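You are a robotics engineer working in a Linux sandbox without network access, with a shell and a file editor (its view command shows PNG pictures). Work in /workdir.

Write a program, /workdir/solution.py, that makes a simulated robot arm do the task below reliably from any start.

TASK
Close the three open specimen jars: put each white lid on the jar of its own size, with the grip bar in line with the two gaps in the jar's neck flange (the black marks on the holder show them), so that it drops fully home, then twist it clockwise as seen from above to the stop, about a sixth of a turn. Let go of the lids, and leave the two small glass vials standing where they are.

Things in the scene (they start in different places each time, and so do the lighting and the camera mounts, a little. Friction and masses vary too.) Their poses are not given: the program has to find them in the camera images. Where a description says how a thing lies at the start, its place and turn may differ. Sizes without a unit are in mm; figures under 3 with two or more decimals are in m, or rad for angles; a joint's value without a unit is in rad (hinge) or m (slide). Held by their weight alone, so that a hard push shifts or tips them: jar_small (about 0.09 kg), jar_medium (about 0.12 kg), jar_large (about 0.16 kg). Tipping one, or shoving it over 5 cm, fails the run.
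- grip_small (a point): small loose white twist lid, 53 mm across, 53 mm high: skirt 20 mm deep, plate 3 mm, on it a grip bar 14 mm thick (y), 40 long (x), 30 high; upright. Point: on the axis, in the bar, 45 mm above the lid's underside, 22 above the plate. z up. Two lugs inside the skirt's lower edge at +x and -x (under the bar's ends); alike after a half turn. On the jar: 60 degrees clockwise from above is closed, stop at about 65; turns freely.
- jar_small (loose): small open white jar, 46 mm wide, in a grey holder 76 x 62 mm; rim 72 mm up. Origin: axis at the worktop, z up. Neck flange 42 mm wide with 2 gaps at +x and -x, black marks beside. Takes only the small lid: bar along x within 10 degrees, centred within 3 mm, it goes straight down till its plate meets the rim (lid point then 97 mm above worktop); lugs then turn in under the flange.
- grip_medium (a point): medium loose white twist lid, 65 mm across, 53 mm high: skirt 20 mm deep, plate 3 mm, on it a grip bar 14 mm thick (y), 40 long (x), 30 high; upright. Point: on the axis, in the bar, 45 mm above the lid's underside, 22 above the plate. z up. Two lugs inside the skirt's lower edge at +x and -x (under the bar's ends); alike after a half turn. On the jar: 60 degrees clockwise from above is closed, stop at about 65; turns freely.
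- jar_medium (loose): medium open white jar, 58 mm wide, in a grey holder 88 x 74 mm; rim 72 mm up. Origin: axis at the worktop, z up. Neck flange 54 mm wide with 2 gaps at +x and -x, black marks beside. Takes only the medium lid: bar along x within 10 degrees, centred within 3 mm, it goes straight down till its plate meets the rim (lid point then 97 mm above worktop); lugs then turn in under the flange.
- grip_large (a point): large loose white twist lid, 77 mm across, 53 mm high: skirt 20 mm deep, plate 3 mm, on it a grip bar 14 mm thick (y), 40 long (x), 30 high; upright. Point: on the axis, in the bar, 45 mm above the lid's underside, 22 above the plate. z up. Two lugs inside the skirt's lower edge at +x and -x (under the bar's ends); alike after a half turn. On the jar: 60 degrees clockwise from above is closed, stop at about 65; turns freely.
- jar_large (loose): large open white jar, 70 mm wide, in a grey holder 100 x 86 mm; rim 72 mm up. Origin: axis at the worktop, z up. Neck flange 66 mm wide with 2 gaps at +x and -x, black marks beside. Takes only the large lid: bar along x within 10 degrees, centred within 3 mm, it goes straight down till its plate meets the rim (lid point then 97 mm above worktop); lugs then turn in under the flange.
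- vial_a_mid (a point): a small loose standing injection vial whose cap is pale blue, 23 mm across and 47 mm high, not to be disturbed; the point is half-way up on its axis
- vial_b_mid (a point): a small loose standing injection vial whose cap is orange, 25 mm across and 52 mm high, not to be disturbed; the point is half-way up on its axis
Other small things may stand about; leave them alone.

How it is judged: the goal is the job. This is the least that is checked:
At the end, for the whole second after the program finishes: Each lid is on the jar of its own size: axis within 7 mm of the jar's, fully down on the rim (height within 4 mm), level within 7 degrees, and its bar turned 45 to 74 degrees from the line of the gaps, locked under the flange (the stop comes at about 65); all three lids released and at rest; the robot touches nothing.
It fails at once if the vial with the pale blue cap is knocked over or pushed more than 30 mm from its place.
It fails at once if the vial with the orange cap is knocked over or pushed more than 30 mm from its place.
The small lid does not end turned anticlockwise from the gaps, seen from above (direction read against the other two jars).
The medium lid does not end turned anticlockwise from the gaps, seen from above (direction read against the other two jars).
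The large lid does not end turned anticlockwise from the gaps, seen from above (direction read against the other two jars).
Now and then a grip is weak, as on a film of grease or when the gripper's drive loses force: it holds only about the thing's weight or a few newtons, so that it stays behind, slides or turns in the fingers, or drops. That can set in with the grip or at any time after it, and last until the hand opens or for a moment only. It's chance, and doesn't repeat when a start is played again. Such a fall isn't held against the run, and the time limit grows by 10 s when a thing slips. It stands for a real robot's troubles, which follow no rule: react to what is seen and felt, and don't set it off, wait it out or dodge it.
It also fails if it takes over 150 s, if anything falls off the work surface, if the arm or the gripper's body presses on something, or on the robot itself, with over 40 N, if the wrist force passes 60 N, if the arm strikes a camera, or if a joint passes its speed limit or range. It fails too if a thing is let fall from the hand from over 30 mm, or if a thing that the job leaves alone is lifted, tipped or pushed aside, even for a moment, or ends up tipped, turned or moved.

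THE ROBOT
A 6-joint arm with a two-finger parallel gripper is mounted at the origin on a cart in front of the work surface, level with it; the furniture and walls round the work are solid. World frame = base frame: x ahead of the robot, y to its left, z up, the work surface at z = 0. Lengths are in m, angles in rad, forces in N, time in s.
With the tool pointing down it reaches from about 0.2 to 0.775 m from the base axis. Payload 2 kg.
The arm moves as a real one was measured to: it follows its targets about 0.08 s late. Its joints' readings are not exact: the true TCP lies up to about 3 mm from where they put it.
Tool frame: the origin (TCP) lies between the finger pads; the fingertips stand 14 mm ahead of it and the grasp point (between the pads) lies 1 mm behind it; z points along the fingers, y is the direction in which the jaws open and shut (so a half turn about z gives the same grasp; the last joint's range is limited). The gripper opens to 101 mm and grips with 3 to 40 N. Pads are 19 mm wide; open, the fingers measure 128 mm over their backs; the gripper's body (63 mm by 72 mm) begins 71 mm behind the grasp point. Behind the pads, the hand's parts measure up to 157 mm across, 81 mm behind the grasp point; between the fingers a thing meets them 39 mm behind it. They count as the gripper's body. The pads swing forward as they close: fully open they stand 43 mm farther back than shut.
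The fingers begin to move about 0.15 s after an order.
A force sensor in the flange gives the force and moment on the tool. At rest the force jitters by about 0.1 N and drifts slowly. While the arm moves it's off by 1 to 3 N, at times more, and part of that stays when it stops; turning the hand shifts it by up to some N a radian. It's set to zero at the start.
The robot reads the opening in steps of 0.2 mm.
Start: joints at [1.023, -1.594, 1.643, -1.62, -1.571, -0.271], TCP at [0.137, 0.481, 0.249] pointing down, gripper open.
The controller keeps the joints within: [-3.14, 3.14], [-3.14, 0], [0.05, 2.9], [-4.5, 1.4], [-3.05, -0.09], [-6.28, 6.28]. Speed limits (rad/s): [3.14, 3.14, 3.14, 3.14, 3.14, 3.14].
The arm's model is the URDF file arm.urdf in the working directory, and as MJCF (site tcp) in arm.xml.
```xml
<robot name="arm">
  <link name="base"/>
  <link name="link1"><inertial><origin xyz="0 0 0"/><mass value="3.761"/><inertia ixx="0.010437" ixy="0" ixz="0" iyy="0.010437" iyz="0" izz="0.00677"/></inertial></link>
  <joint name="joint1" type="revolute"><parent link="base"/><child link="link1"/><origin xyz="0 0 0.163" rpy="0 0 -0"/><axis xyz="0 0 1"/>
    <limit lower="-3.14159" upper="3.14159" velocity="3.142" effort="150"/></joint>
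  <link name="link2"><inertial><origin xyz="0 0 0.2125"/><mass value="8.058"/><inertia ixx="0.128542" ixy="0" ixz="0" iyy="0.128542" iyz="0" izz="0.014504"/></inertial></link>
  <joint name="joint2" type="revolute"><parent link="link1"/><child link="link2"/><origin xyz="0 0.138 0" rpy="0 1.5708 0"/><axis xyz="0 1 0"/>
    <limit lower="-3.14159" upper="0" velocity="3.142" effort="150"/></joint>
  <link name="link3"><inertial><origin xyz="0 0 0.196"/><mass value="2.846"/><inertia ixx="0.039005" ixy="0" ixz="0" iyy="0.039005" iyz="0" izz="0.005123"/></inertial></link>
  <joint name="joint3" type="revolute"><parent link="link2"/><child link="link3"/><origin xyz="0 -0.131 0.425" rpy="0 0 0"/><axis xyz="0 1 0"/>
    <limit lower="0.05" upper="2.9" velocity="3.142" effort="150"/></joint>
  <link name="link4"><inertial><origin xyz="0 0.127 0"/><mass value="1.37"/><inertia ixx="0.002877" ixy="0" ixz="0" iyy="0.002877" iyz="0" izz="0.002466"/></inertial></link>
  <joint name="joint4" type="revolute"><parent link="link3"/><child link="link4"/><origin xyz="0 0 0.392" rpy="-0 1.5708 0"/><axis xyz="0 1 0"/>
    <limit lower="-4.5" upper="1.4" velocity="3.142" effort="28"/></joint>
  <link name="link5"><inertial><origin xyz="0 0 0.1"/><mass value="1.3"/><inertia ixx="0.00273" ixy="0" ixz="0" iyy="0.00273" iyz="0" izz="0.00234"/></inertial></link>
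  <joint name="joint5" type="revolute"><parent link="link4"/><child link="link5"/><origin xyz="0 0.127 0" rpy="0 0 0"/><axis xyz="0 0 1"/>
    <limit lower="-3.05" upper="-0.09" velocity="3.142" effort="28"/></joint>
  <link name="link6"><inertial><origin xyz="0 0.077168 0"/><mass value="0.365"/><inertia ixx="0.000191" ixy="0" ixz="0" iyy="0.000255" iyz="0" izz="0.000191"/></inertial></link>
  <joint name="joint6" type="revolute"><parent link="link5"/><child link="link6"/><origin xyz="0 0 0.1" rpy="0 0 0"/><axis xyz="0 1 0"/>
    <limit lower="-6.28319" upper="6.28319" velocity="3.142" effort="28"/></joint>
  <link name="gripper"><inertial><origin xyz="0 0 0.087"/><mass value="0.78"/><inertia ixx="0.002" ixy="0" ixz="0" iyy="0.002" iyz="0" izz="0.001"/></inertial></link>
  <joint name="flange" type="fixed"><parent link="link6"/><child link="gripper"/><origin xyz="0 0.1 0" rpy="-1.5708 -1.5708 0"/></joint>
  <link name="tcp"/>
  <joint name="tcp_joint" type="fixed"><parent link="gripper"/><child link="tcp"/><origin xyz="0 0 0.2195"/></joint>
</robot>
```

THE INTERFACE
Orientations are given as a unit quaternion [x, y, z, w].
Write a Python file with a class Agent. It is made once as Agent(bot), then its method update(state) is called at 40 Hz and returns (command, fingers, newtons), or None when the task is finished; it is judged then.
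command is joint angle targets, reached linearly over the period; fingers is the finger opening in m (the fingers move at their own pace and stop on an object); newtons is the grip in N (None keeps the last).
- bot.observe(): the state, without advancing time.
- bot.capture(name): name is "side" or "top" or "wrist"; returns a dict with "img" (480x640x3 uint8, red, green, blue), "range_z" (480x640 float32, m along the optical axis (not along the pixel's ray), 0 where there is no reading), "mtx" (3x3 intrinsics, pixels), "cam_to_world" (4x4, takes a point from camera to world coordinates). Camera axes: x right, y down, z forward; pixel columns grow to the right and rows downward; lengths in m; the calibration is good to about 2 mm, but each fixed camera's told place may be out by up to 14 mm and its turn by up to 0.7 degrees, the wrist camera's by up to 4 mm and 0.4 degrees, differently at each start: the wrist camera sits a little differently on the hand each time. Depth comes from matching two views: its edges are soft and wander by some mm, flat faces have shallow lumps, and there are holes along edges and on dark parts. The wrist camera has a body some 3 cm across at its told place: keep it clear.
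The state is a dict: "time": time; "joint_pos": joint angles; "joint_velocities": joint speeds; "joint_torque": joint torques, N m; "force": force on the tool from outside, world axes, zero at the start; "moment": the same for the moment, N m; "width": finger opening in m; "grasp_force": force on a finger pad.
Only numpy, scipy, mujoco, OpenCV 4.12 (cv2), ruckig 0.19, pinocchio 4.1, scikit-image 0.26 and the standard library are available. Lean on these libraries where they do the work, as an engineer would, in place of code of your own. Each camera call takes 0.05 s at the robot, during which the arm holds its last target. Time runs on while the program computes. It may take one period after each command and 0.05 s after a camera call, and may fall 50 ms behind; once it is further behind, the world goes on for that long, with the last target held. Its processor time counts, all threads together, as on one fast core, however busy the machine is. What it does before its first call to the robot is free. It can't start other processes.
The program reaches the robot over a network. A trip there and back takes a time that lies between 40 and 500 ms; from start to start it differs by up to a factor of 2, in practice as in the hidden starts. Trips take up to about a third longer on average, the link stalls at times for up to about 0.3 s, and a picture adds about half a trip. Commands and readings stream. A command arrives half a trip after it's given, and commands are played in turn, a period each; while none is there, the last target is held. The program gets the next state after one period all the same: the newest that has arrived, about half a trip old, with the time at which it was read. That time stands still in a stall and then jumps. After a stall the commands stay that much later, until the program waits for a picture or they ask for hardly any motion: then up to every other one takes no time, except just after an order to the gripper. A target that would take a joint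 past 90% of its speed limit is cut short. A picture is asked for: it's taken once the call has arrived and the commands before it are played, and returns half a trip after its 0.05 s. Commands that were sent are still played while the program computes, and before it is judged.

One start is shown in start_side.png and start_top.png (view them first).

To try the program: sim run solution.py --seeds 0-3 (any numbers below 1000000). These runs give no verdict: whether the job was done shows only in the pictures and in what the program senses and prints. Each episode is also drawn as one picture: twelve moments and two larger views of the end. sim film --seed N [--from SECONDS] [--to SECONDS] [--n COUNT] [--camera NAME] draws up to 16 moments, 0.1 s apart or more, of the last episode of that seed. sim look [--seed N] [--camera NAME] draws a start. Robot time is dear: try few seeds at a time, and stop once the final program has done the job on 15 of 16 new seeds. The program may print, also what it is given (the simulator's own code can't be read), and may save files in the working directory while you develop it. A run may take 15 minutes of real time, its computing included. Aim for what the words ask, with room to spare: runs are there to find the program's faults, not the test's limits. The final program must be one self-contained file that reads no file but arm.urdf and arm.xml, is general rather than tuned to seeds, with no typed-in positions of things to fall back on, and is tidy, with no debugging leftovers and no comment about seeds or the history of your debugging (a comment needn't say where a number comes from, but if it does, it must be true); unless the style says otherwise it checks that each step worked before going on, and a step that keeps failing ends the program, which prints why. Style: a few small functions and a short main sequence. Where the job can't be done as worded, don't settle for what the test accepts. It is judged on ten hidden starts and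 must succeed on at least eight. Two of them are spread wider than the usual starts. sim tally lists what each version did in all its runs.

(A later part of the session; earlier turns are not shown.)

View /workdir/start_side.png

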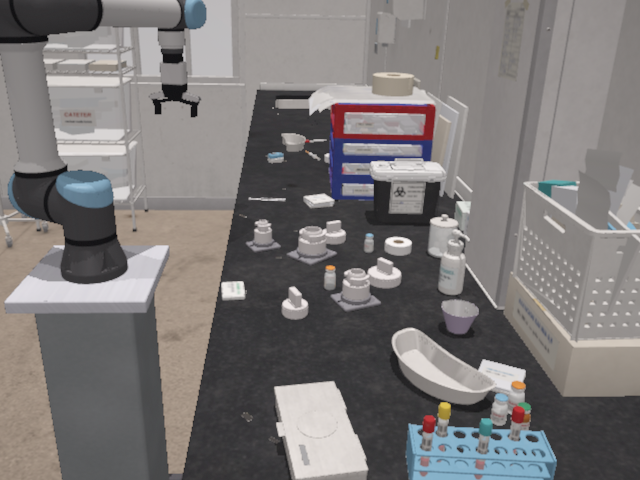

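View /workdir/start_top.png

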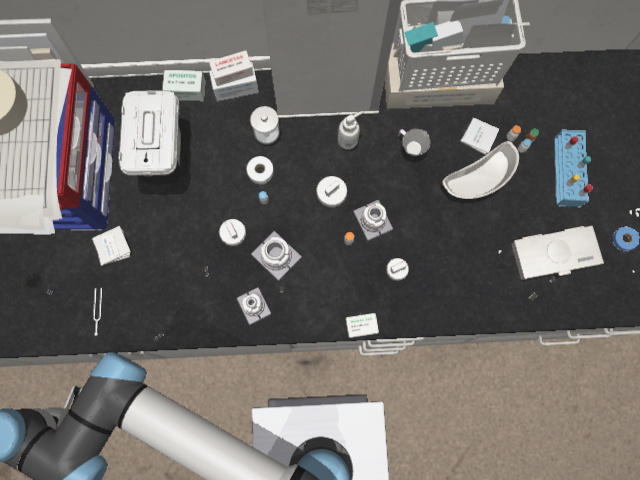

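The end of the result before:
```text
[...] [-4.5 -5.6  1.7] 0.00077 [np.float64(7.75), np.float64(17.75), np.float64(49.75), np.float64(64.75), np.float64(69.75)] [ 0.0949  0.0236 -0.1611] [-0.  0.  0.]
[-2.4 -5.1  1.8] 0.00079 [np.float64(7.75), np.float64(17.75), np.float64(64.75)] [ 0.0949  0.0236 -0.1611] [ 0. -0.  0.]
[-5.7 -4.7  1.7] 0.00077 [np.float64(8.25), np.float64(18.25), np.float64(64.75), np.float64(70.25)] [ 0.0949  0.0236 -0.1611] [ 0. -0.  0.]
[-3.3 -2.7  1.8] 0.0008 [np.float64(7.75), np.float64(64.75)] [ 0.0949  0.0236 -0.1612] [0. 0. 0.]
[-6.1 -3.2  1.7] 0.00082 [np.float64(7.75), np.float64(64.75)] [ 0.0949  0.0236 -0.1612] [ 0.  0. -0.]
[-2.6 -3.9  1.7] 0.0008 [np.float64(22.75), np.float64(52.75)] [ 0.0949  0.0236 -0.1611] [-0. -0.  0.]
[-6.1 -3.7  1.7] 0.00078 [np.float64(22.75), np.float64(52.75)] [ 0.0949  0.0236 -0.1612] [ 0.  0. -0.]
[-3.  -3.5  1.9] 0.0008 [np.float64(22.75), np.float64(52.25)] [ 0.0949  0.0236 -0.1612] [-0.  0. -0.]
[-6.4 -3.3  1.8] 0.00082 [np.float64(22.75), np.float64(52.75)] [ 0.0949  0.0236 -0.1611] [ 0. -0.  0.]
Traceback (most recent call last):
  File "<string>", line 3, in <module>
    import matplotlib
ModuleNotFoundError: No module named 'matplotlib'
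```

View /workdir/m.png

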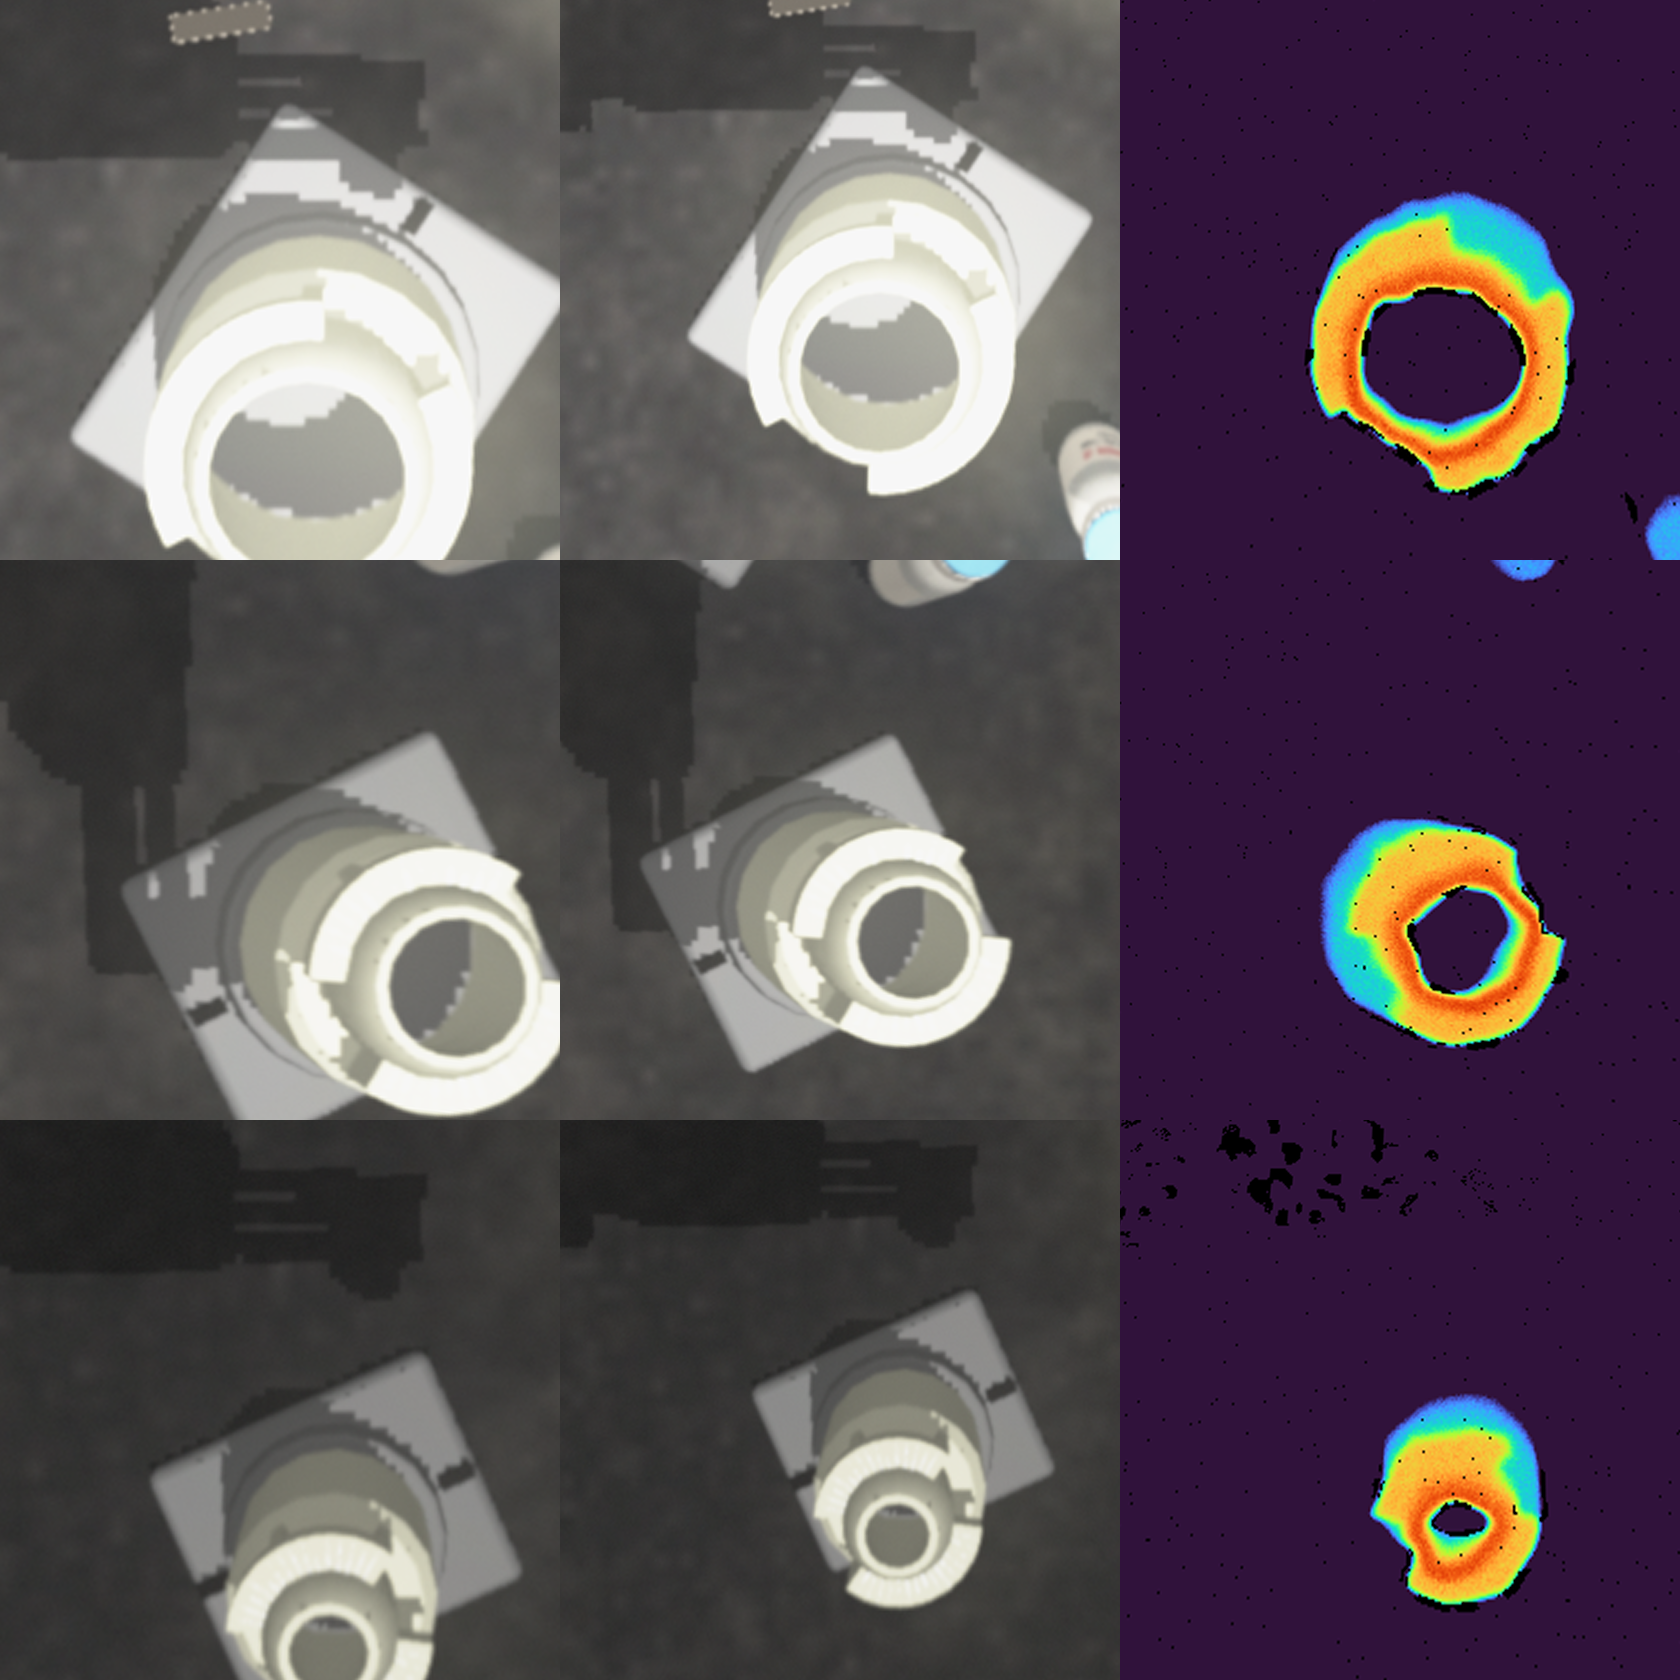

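```bash
cd /workdir; cat > part1.py <<'E'
"""Close three bayonet jars: find each jar and its lid, seat the lid, twist it to the stop.

A pose is (x, y, z, yaw, lean_x, lean_y): a turn about the vertical followed by a lean
(a horizontal rotation vector). Poses of the hand use the same upright convention, so a
hand and the lid it holds have equal angles. Metres, radians, newtons.
"""
from collections import namedtuple

import cv2
import mujoco
import numpy as np
from ruckig import InputParameter, Ruckig, Trajectory
from scipy import ndimage
from scipy.optimize import least_squares
from scipy.spatial.transform import Rotation

cv2.setNumThreads(1)

Size = namedtuple("Size", "name lid_radius flange_radius holder")
SIZES = (Size("small", 0.0265, 0.021, (0.076, 0.062)),
         Size("medium", 0.0325, 0.027, (0.088, 0.074)),
         Size("large", 0.0385, 0.033, (0.100, 0.086)))

# Lid, measured up from its underside.
PLATE_TOP, BAR_TOP, GRIP_HEIGHT = 0.023, 0.053, 0.043
BAR_LENGTH, BAR_WIDTH = 0.040, 0.014
# Jar, measured up from the worktop; SEAT is the underside of a lid that is fully home.
HOLDER_TOP, FLANGE_TOP, RIM, SEAT = 0.008, 0.065, 0.072, 0.052
FLANGE_TO_MOUTH = 0.013
REACH = (0.2, 0.775)


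# ---------------------------------------------------------------- geometry

def pose(x, y, z, yaw):
    return np.array([x, y, z, yaw, 0.0, 0.0])


def rotation(p):
    return Rotation.from_rotvec([p[4], p[5], 0]) * Rotation.from_rotvec([0, 0, p[3]])


def to_world(p, points):
    return rotation(p).apply(points) + p[:3]


def to_local(p, points):
    return rotation(p).apply(points - p[:3], inverse=True)


def nearest_half_turn(angle, wanted):
    """Lids, jars and the grasp are alike after a half turn: the equal angle nearest `wanted`."""
    return wanted + (angle - wanted + np.pi / 2) % np.pi - np.pi / 2


def circle(angles):
    return np.c_[np.cos(angles), np.sin(angles), np.zeros(len(angles))]


# ---------------------------------------------------------------- vision

class View:
    """A picture whose camera pose has been corrected so that the worktop is the plane z = 0."""

    def __init__(self, shot, shift=(0.0, 0.0)):
        self.grey = cv2.cvtColor(shot["img"], cv2.COLOR_RGB2GRAY).astype(np.float32)
        self.depth, self.mtx = shot["range_z"], shot["mtx"]
        self.axes = shot["cam_to_world"][:3, :3]
        self.eye = shot["cam_to_world"][:3, 3] + np.r_[shift, 0]
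        rows, cols = np.indices(self.depth.shape)
        rays = np.dstack([cols, rows, np.ones_like(rows)]) @ np.linalg.inv(self.mtx).T
        in_camera = rays * np.where(self.depth > 0, self.depth, np.nan)[..., None]
        self._level(in_camera[::5, ::5].reshape(-1, 3) @ self.axes.T, self.grey[::5, ::5].ravel())
        self.points = in_camera @ self.axes.T + self.eye

    def _level(self, from_eye, grey):
        design = np.c_[from_eye[:, :2], np.ones(len(from_eye))]
        near = np.abs(from_eye[:, 2] + self.eye[2]) < 0.04
        plane = np.array([0, 0, np.median(from_eye[near, 2])])
        for _ in range(6):
            error = np.abs(from_eye[:, 2] - design @ plane)
            flat = error < 3 * np.median(error[near])
            plane = np.linalg.lstsq(design[flat], from_eye[flat, 2], rcond=None)[0]
        self.axes = Rotation.from_rotvec([-plane[1], plane[0], 0]).as_matrix() @ self.axes
        self.eye[2] = -plane[2]
        self.worktop_grey = np.median(grey[flat])

    def project(self, points):
        """Pixel positions and depths of world points."""
        p = (points - self.eye) @ self.axes @ self.mtx.T
        return p[..., :2] / p[..., 2:], p[..., 2]

    def mm_per_pixel(self, z):
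        return 1000 * (self.eye[2] - z) / self.mtx[0, 0]


def sample(image, pixels, order=1):
    return ndimage.map_coordinates(image, [pixels[..., 1], pixels[..., 0]], order=order, cval=np.nan)


def fit_outline(view, start, outline, free_yaw):
    """Slide a model outline onto the picture's edges; returns the pose and the share that fits.

    outline(pose) gives points and their normals (bright side to dark side) in the model's frame.
    """
    p = start.copy()
    for reach in (8, 4, 3, 3):
        local, normals = outline(p)
        points, normals = to_world(p, local), rotation(p).apply(normals)
        pixels, depth = view.project(points)
        along = view.project(points + 1e-3 * np.cross(normals, [0, 0, 1]))[0] - pixels
        across = np.c_[-along[:, 1], along[:, 0]] / np.linalg.norm(along, axis=1, keepdims=True)
        gain = np.sum((view.project(points + 1e-3 * normals)[0] - pixels) * across, axis=1) * 1e3
        steps = np.arange(-reach, reach + 0.1, 0.25)
        lines = pixels[:, None] + steps[:, None] * (across * np.sign(gain)[:, None])[:, None]
        profile = sample(view.grey, lines)
        fall = np.nan_to_num(-ndimage.gaussian_filter1d(profile, 3, axis=1, order=1) * 4)
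        seen_depth = sample(view.depth, pixels, order=0)
        visible = ((seen_depth > depth - 0.008) | (seen_depth == 0)) & np.isfinite(profile).all(axis=1)
        used = visible & (fall.max(axis=1) > 4)
        if used.sum() < 20:
            return p, 0.0
        gaps = (steps[fall.argmax(axis=1)] / np.abs(gain))[used]
        turn = np.cross(points - p[:3], normals)[:, 2] * free_yaw
        # The last unknown is the glare that swells every bright shape alike.
        design = np.c_[normals[:, :2], turn, np.ones(len(turn))][used]
        fit = least_squares(lambda d: design @ d - gaps, np.zeros(4), jac=lambda d: design.copy(),
                            loss="cauchy", f_scale=1e-4 * reach, x_scale=[1e-3, 1e-3, 0.03, 1e-3], gtol=None)
        p[[0, 1, 3]] += fit.x[:3]
    return p, np.sum(np.abs(gaps) < 0.001) / visible.sum()


def lid_outline(view, size, p):
    """The skirt's lower edge where it faces the camera, the plate's edge elsewhere."""
    normals = circle(np.linspace(0, 2 * np.pi, 120, endpoint=False))
    points = normals * size.lid_radius
    points[:, 2] = np.where(normals @ to_local(p, view.eye) > size.lid_radius, 0, PLATE_TOP)
    return points, normals


def jar_outline(view, size, p):
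    """The holder's sides, the jar's mouth and the flange's far edge."""
    eye = to_local(p, view.eye)
    half = np.r_[size.holder, 0] / 2
    points, normals = [], []
    for normal in circle(np.arange(4) * np.pi / 2):
        side = (normal + np.outer(np.linspace(-0.9, 0.9, 30), np.cross(normal, [0, 0, 1]))) * half
        side[:, 2] = 0 if normal @ (eye - side[0]) > 0 else HOLDER_TOP
        points.append(side)
        normals.append(np.tile(normal, (len(side), 1)))
    ring = circle(np.linspace(0, 2 * np.pi, 60, endpoint=False))
    far = ring[(np.abs(ring[:, 1]) > 0.6) & (ring @ eye < size.flange_radius)]
    points += [ring * (size.flange_radius - FLANGE_TO_MOUTH) + [0, 0, RIM],
               far * size.flange_radius + [0, 0, FLANGE_TOP]]
    return np.vstack(points), np.vstack(normals + [-ring, far])


def lid_distance(size, local):
    """Signed distance from points in a lid's frame to its surface."""
    def solid(excess):
        return np.linalg.norm(np.maximum(excess, 0), axis=1) + np.minimum(excess.max(axis=1), 0)

    skirt = np.c_[np.hypot(local[:, 0], local[:, 1]) - size.lid_radius, local[:, 2] - PLATE_TOP]
    bar = np.c_[np.abs(local[:, :2]) - [BAR_LENGTH / 2, BAR_WIDTH / 2], local[:, 2] - BAR_TOP]
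    return np.minimum(solid(skirt), solid(bar))


def fit_lid(view, size, guess):
    """The pose of a lid of this size near `guess`, or None if the picture shows none there."""
    cloud = view.points[::3, ::3][view.grey[::3, ::3] > 1.2 * view.worktop_grey]
    cloud = cloud[np.linalg.norm(cloud - to_world(guess, [0, 0, PLATE_TOP]), axis=1) < 0.07]
    p = guess
    for margin, scale in ((0.012, 0.004), (0.004, 0.001)):
        local = to_local(p, cloud)
        mine = cloud[(np.abs(lid_distance(size, local)) < margin) & (local[:, 2] > 0.005)]
        if len(mine) < 150:
            return None
        p = least_squares(lambda q: lid_distance(size, to_local(q, mine)), p, loss="cauchy", f_scale=scale,
                          x_scale=[1, 1, 1, 40, 40, 40], max_nfev=15).x
    local = to_local(p, cloud)
    plate = np.hypot(*local[np.abs(local[:, 2] - PLATE_TOP) < 0.003, :2].T)
    plate = plate[plate < size.lid_radius + 0.008]
    if len(plate) < 80 or abs(np.percentile(plate, 95) + 0.002 - size.lid_radius) > 0.003:
        return None
    refined, share = fit_outline(view, p, lambda q: lid_outline(view, size, q), free_yaw=False)
    return refined if share > 0.5 else p


def find_lid(view, size, near):
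    """Try every ridge shaped like a grip bar, nearest to `near` first."""
    height = np.nan_to_num(view.points[..., 2]).astype(np.float32)
    height[view.grey < 1.2 * view.worktop_grey] = 0
    height = cv2.medianBlur(height, 5)
    crest = cv2.dilate(height, np.ones((41, 41)))
    labels, count = ndimage.label((height > crest - 0.012) & (height > 0.04) & (height < 0.15))
    guesses = []
    for label, box in enumerate(ndimage.find_objects(labels), 1):
        ridge = view.points[box][(labels[box] == label) & (view.depth[box] > 0)]
        if len(ridge) < 200:
            continue
        centre = np.median(ridge, axis=0)
        spread, axes = np.linalg.eigh(np.cov(ridge[:, :2].T))
        width, length = np.sqrt(12 * spread)
        if width < 0.025 and 0.022 < length < 0.055:
            guesses.append(pose(*centre[:2], centre[2] - BAR_TOP, np.arctan2(axes[1, 1], axes[0, 1])))
    for guess in sorted(guesses, key=lambda g: np.linalg.norm(g[:2] - near[:2])):
        lid = fit_lid(view, size, guess)
        if lid is not None:
            return lid
    return None


def find_jar(view, size, near):
    """Match the holder's rectangle in a height map round `near`, then refine on the edges."""
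    cell, cells = 0.002, 110
    corner = near[:2] - cell * cells / 2
    cloud = view.points[::2, ::2].reshape(-1, 3)

    def layer(low, high):
        xy = cloud[(cloud[:, 2] > low) & (cloud[:, 2] < high), :2] - corner
        return np.float32(np.histogram2d(*xy.T, cells, [[0, cell * cells]] * 2)[0] > 0)

    worktop, holder, body = layer(-0.01, 0.003), layer(0.006, 0.010), layer(0.045, 0.11)
    x, y = (np.indices((71, 71)) - 35) * cell
    matches = []
    for kind in SIZES:
        core = cv2.filter2D(body, -1, np.float32(np.hypot(x, y) < kind.flange_radius))
        for yaw in np.radians(np.arange(0, 180, 4)):
            inside = ((np.abs(x * np.cos(yaw) + y * np.sin(yaw)) < kind.holder[0] / 2)
                      & (np.abs(y * np.cos(yaw) - x * np.sin(yaw)) < kind.holder[1] / 2))
            score = cv2.filter2D(holder - worktop, -1, np.float32(inside)) + 0.2 * core
            best = np.unravel_index(score.argmax(), score.shape)
            matches.append((score[best], kind, pose(*(corner + cell * (np.array(best) + 0.5)), 0, yaw)))
    _, kind, guess = max(matches, key=lambda match: match[0])
    if kind != size:
        return None
    jar, share = fit_outline(view, guess, lambda q: jar_outline(view, size, q), free_yaw=True)
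    return jar if share > 0.5 else None


Blob = namedtuple("Blob", "xy length width fill height")


def find_blobs(view):
    """The bright things that stand within reach, as the top camera sees them."""
    height = np.nan_to_num(view.points[..., 2], nan=0.0)
    mask = np.uint8((view.grey > 1.7 * view.worktop_grey) & (height > -0.03))
    blobs = []
    for contour in cv2.findContours(mask, cv2.RETR_LIST, cv2.CHAIN_APPROX_SIMPLE)[0]:
        if cv2.contourArea(contour, oriented=True) > -60:    # holes and specks
            continue
        hull = cv2.convexHull(contour)
        rays = np.c_[hull[:, 0], np.ones(len(hull))] @ np.linalg.inv(view.mtx).T @ view.axes.T
        rim = np.float32(view.eye + rays * (PLATE_TOP - view.eye[2]) / rays[:, 2:])[:, :2] * 1000
        xy, sides, _ = cv2.minAreaRect(rim)
        inside = cv2.fillConvexPoly(np.zeros_like(mask), hull, 1) > 0
        if np.hypot(*xy) / 1000 < REACH[1] + 0.02:
            blobs.append(Blob(np.array(xy) / 1000, max(sides) / 1000, min(sides) / 1000,
                              cv2.contourArea(rim) / np.prod(sides), np.percentile(height[inside], 90)))
    return blobs


def likely_places(blobs, length, width, fill, height):
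    """The places of the few blobs that best match a description."""
    def misfit(b):
        return np.linalg.norm([(b.length - length) / 0.005, (b.width - width) / 0.005,
                               (b.fill - fill) / 0.06, (b.height - height) / 0.006])

    return [b.xy for b in sorted(blobs, key=misfit)[:4] if misfit(b) < 8]
E
cat > t1.py <<'E'
from part1 import *
import part1,pickle,time,glob
np.set_printoptions(precision=1,suppress=True,linewidth=150)
S=np.array([1e3,1e3,1e3,57.3,57.3,57.3])
fo=part1.fit_outline
def f2(v,s,o,free_yaw):
    p,sh=fo(v,s,o,free_yaw);print('     edge',(p-s)*S,round(sh,2));return p,sh
part1.fit_outline=f2
o,_=pickle.load(open('d/p1.pkl','rb'))
for i,c in enumerate(o):
    t=time.process_time();v=View(c);print(i,'view',round(time.process_time()-t,3))
    for s in SIZES:
        for f in (find_lid,find_jar):
            t=time.process_time();r=f(v,s,c['p'])
            if r is not None:print('  ',f.__name__,s.name,r*S,round(time.process_time()-t,3))
for f in glob.glob('d/p0*'):
    v=View(pickle.load(open(f,'rb'))['top']);print(v.worktop_grey)
    for b in find_blobs(v):print(b.xy*1000,np.array(b[1:])*[1e3,1e3,100,1e3])
E
OPENBLAS_NUM_THREADS=1 python3 t1.py
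```

```text
0 view 0.052
     edge [-0.5 -0.1  0.   2.3  0.   0. ] 0.98
   find_lid small [593.4 301.4  -0.2  55.3  -0.1   1. ] 0.067
     edge [ 0.4 -3.9  0.   5.1  0.   0. ] 0.23
     edge [-4.4 -3.2  0.  -1.   0.   0. ] 0.0
   find_lid medium [598.6 304.8   0.2  51.5  -0.5  -1.3] 0.048
     edge [0. 0. 0. 0. 0. 0.] 0.0
   find_lid large [711.6 508.8  70.5 175.    6.2   0.4] 0.066
1 view 0.032
     edge [ 0.1  0.1  0.  -1.7  0.   0. ] 0.98
   find_lid small [590.  302.3  -0.2  48.9  -0.3   0.4] 0.056
     edge [  3.3  -5.    0.  -31.6   0.    0. ] 0.12
     edge [3.2 4.1 0.  0.  0.  0. ] 0.0
   find_lid medium [586.3 297.4  -0.   52.6  -1.    0.8] 0.038
2 view 0.025
     edge [ 0.4 -0.2  0.   0.   0.   0. ] 0.96
   find_lid small [592.2 302.1  -0.2  54.1   0.2  -0. ] 0.043
     edge [-3.7 -3.3  0.   0.   0.   0. ] 0.0
   find_lid medium [597.1 306.2   0.4  49.9   1.   -2.7] 0.044
     edge [ 0.8 -0.4  0.   0.4  0.   0. ] 0.76
   find_jar large [517.8 176.6   0.   56.4   0.    0. ] 0.213
3 view 0.021
     edge [0.3 0.1 0.  0.7 0.  0. ] 0.71
   find_jar large [513.3 177.1   0.   56.7   0.    0. ] 0.179
4 view 0.019
     edge [-1.  -0.2  0.  -1.5  0.   0. ] 0.75
   find_jar medium [551.   15.8   0.   26.5   0.    0. ] 0.181
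5 view 0.016
     edge [-0.4 -0.2  0.   0.   0.   0. ] 1.0
   find_lid medium [421.5 -84.7  -0.1  70.4   0.6  -0.2] 0.05
     edge [ 1.   0.4  0.  -0.9  0.   0. ] 0.67
   find_jar medium [547.   16.4   0.   27.1   0.    0. ] 0.177
     edge [ 1.   3.9  0.  -0.   0.   0. ] 0.0
   find_lid large [419.4 -90.    0.1  69.   -0.5   0.3] 0.038
6 view 0.024
     edge [-0.4  0.3  0.  -0.1  0.   0. ] 0.76
   find_jar small [ 516.6 -275.7    0.    23.9    0.     0. ] 0.186
     edge [ 0.1 -0.6  0.   0.7  0.   0. ] 0.98
   find_lid medium [421.1 -86.2  -0.1  66.4  -0.6  -0.5] 0.097
     edge [-0.4  0.1  0.   0.1  0.   0. ] 0.99
   find_lid large [ 634.4 -186.3   -0.3 -142.6   -0.6    1. ] 0.067
7 view 0.025
     edge [ 1.8 -0.8  0.   0.4  0.   0. ] 0.87
   find_jar small [ 512.8 -274.8    0.    24.4    0.     0. ] 0.262
     edge [-0.6 -0.2  0.   0.3  0.   0. ] 0.98
   find_lid large [ 630.6 -185.1   -0.1 -141.7    0.1    0.1] 0.078
8 view 0.022
     edge [ 3.3  8.1  0.  -6.1  0.   0. ] 0.0
     edge [-0.4 -0.1  0.  -0.6  0.   0. ] 0.99
   find_lid large [ 636.  -187.6   -0.  -142.8   -0.2    0. ] 0.075
9 view 0.023
     edge [ 5.8 -6.   0.  19.9  0.   0. ] 0.58
   find_jar small [ 512.8 -277.     0.    23.9    0.     0. ] 0.267
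     edge [0.2 0.2 0.  0.6 0.  0. ] 0.99
   find_lid large [ 632.6 -186.7   -0.2 -143.3    0.1   -0.3] 0.071
10 view 0.025
     edge [-0.5 -0.1  0.  -0.3  0.   0. ] 0.97
   find_lid medium [422.8 -84.3  -0.2  66.4  -0.4   0.4] 0.067
     edge [-60.1  45.7   0.   -4.5   0.    0. ] 0.0
11 view 0.027
     edge [0.2 0.4 0.  0.9 0.  0. ] 0.95
   find_lid medium [419.6 -83.1  -0.1  67.1  -0.2  -0.3] 0.074
     edge [1.6 5.3 0.  0.  0.  0. ] 0.0
   find_lid large [417.5 -89.3  -0.   67.7  -0.5  -0.4] 0.063
     edge [0.4 2.9 0.  1.7 0.  0. ] 0.0
57.0
[ 98.6 722.3] [108.4  40.   76.9 626.7]
[139.2 539.3] [ 47.7  14.3  79.7 607.4]
[174.9  79.5] [84.  10.2 76.3  0. ]
[114.1 293.2] [933.3 345.5  87.8 610.2]
[272.5 -14.4] [517.4  35.7  71.6   0. ]
[ 279.  -393.6] [178.4  19.3  66.    0. ]
[ 270.3 -643.5] [306.1  39.3  84.2   0. ]
[ 327.1 -113.4] [76.7 54.2 94.2 16.7]
[391.5 536.8] [118.3  19.9  83.4   2.1]
[413.6 -77.1] [67.3 64.3 81.6 37.3]
[ 505.5 -268.7] [74.9 66.5 93.4 54.2]
[ 481.  -616.4] [215.  114.5  94.3  39.3]
[505.2 182.9] [98.  84.5 98.9 50.6]
[556.5 -83.4] [30.9 25.1 80.  40.9]
[571.8 126.2] [28.6 22.6 82.7 42.5]
[538.3  23.3] [85.9 72.4 98.9 53.2]
[556.4 505.4] [87.5 80.6 93.2 25.9]
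[582.8 308.2] [55.8 54.3 83.1 43. ]
[ 625.2 -180.3] [78.8 78.7 80.8 38.5]
[741.2 123.9] [72.9 70.7 79.9 24.8]
55.0
[-22.5 523.2] [52.  15.9 80.4  0. ]
[ -0.3 -14.6] [130.   67.1  78.6 239.2]
[ 39.4 588.3] [174.3 147.6  77.8 608.5]
[ 97.9 153.4] [691.7 318.6  85.  612.5]
[175.4 617. ] [386.3 213.6  74.  610.6]
[293.8 607.3] [160.5  12.7  76.8   0. ]
[286.  159.3] [105.8  17.   76.4   0. ]
[283.4  63.5] [71.2 21.9 67.8  0. ]
[ 274.2 -373.7] [842.2  47.5  79.4   0. ]
[ 336.1 -119. ] [76.3 55.  92.4 11.8]
[401.5 529.5] [115.3  19.7  84.6   5.6]
[439.5  40.6] [78.6 77.8 79.6 33.6]
[ 462.2 -192.5] [66.7 65.4 81.8 38. ]
[553.2 132. ] [25.8 22.7 76.5 38.2]
[ 487.8 -620.4] [216.3 114.3  94.4  40.4]
[ 558.2 -171.9] [31.6 25.4 77.7 42.4]
[561.2 -66. ] [74.8 60.1 98.4 51.1]
[565.5 497.7] [87.6 80.4 92.7 17.5]
[572.2 309.4] [97.1 84.7 85.7 50.5]
[ 574.9 -319.2] [85.5 84.1 84.2 54.6]
[679.  199.6] [58.  54.2 79.3 37.9]
[748.7 118.8] [76.7 67.8 78.9 26.7]
```

```bash
cd /workdir; python3 - <<'E'
s=open('part1.py').read()
s=s.replace('''        turn = np.cross(points - p[:3], normals)[:, 2] * free_yaw
        # The last unknown is the glare that swells every bright shape alike.
        design = np.c_[normals[:, :2], turn, np.ones(len(turn))][used]
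        fit = least_squares(lambda d: design @ d - gaps, np.zeros(4), jac=lambda d: design.copy(),
                            loss="cauchy", f_scale=1e-4 * reach, x_scale=[1e-3, 1e-3, 0.03, 1e-3], gtol=None)
        p[[0, 1, 3]] += fit.x[:3]
''','''        # Unknowns: x, y, yaw, and the glare that swells every bright shape alike.
        design = np.c_[normals[:, :2], np.cross(points - p[:3], normals)[:, 2], np.ones(len(points))][used]
        step = np.zeros(4)
        for _ in range(10):
            weights = 1 / np.hypot(1, (design @ step - gaps) / (1e-4 * reach))
            step = np.linalg.lstsq(design * weights[:, None], gaps * weights, rcond=1e-4)[0]
        p[[0, 1, 3]] += step[:3]
''').replace(', free_yaw=False','').replace(', free_yaw=True','').replace(', free_yaw','')
open('part1.py','w').write(s)
E
cat > ov.py <<'E'
from part1 import *
def overlay(c,v,p,outline,k=4,half=90):
    pts,_=outline(p);px,_=v.project(to_world(p,pts));ctr=np.round(px.mean(0)).astype(int)
    im=cv2.copyMakeBorder(c['img'][...,::-1].copy(),300,300,300,300,0)
    im=im[ctr[1]+300-half:ctr[1]+300+half,ctr[0]+300-half:ctr[0]+300+half]
    im=cv2.resize(im,None,fx=k,fy=k,interpolation=cv2.INTER_CUBIC)
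    for q in (px-ctr+half+.5)*k-.5: cv2.circle(im,tuple(np.round(q).astype(int)),1,(0,0,255),-1)
    return im
def sheet(ims,n=3):
    while len(ims)%n: ims.append(ims[0]*0)
    cv2.imwrite('m.png',np.vstack([np.hstack(ims[i:i+n]) for i in range(0,len(ims),n)]))
E
python3 -c "
from ov import *
import pickle
o,_=pickle.load(open('d/p1.pkl','rb'));ims=[]
for i,s in [(3,2),(4,1),(5,1),(6,0)]:
    v=View(o[i]);p=find_jar(v,SIZES[s],o[i]['p']);ims.append(overlay(o[i],v,p,lambda q:jar_outline(v,SIZES[s],q),3,110))
for i,s in [(0,0),(9,2)]:
    v=View(o[i]);p=find_lid(v,SIZES[s],o[i]['p']);ims.append(overlay(o[i],v,p,lambda q:lid_outline(v,SIZES[s],q),3,110))
sheet(ims)"
```

View /workdir/m.png

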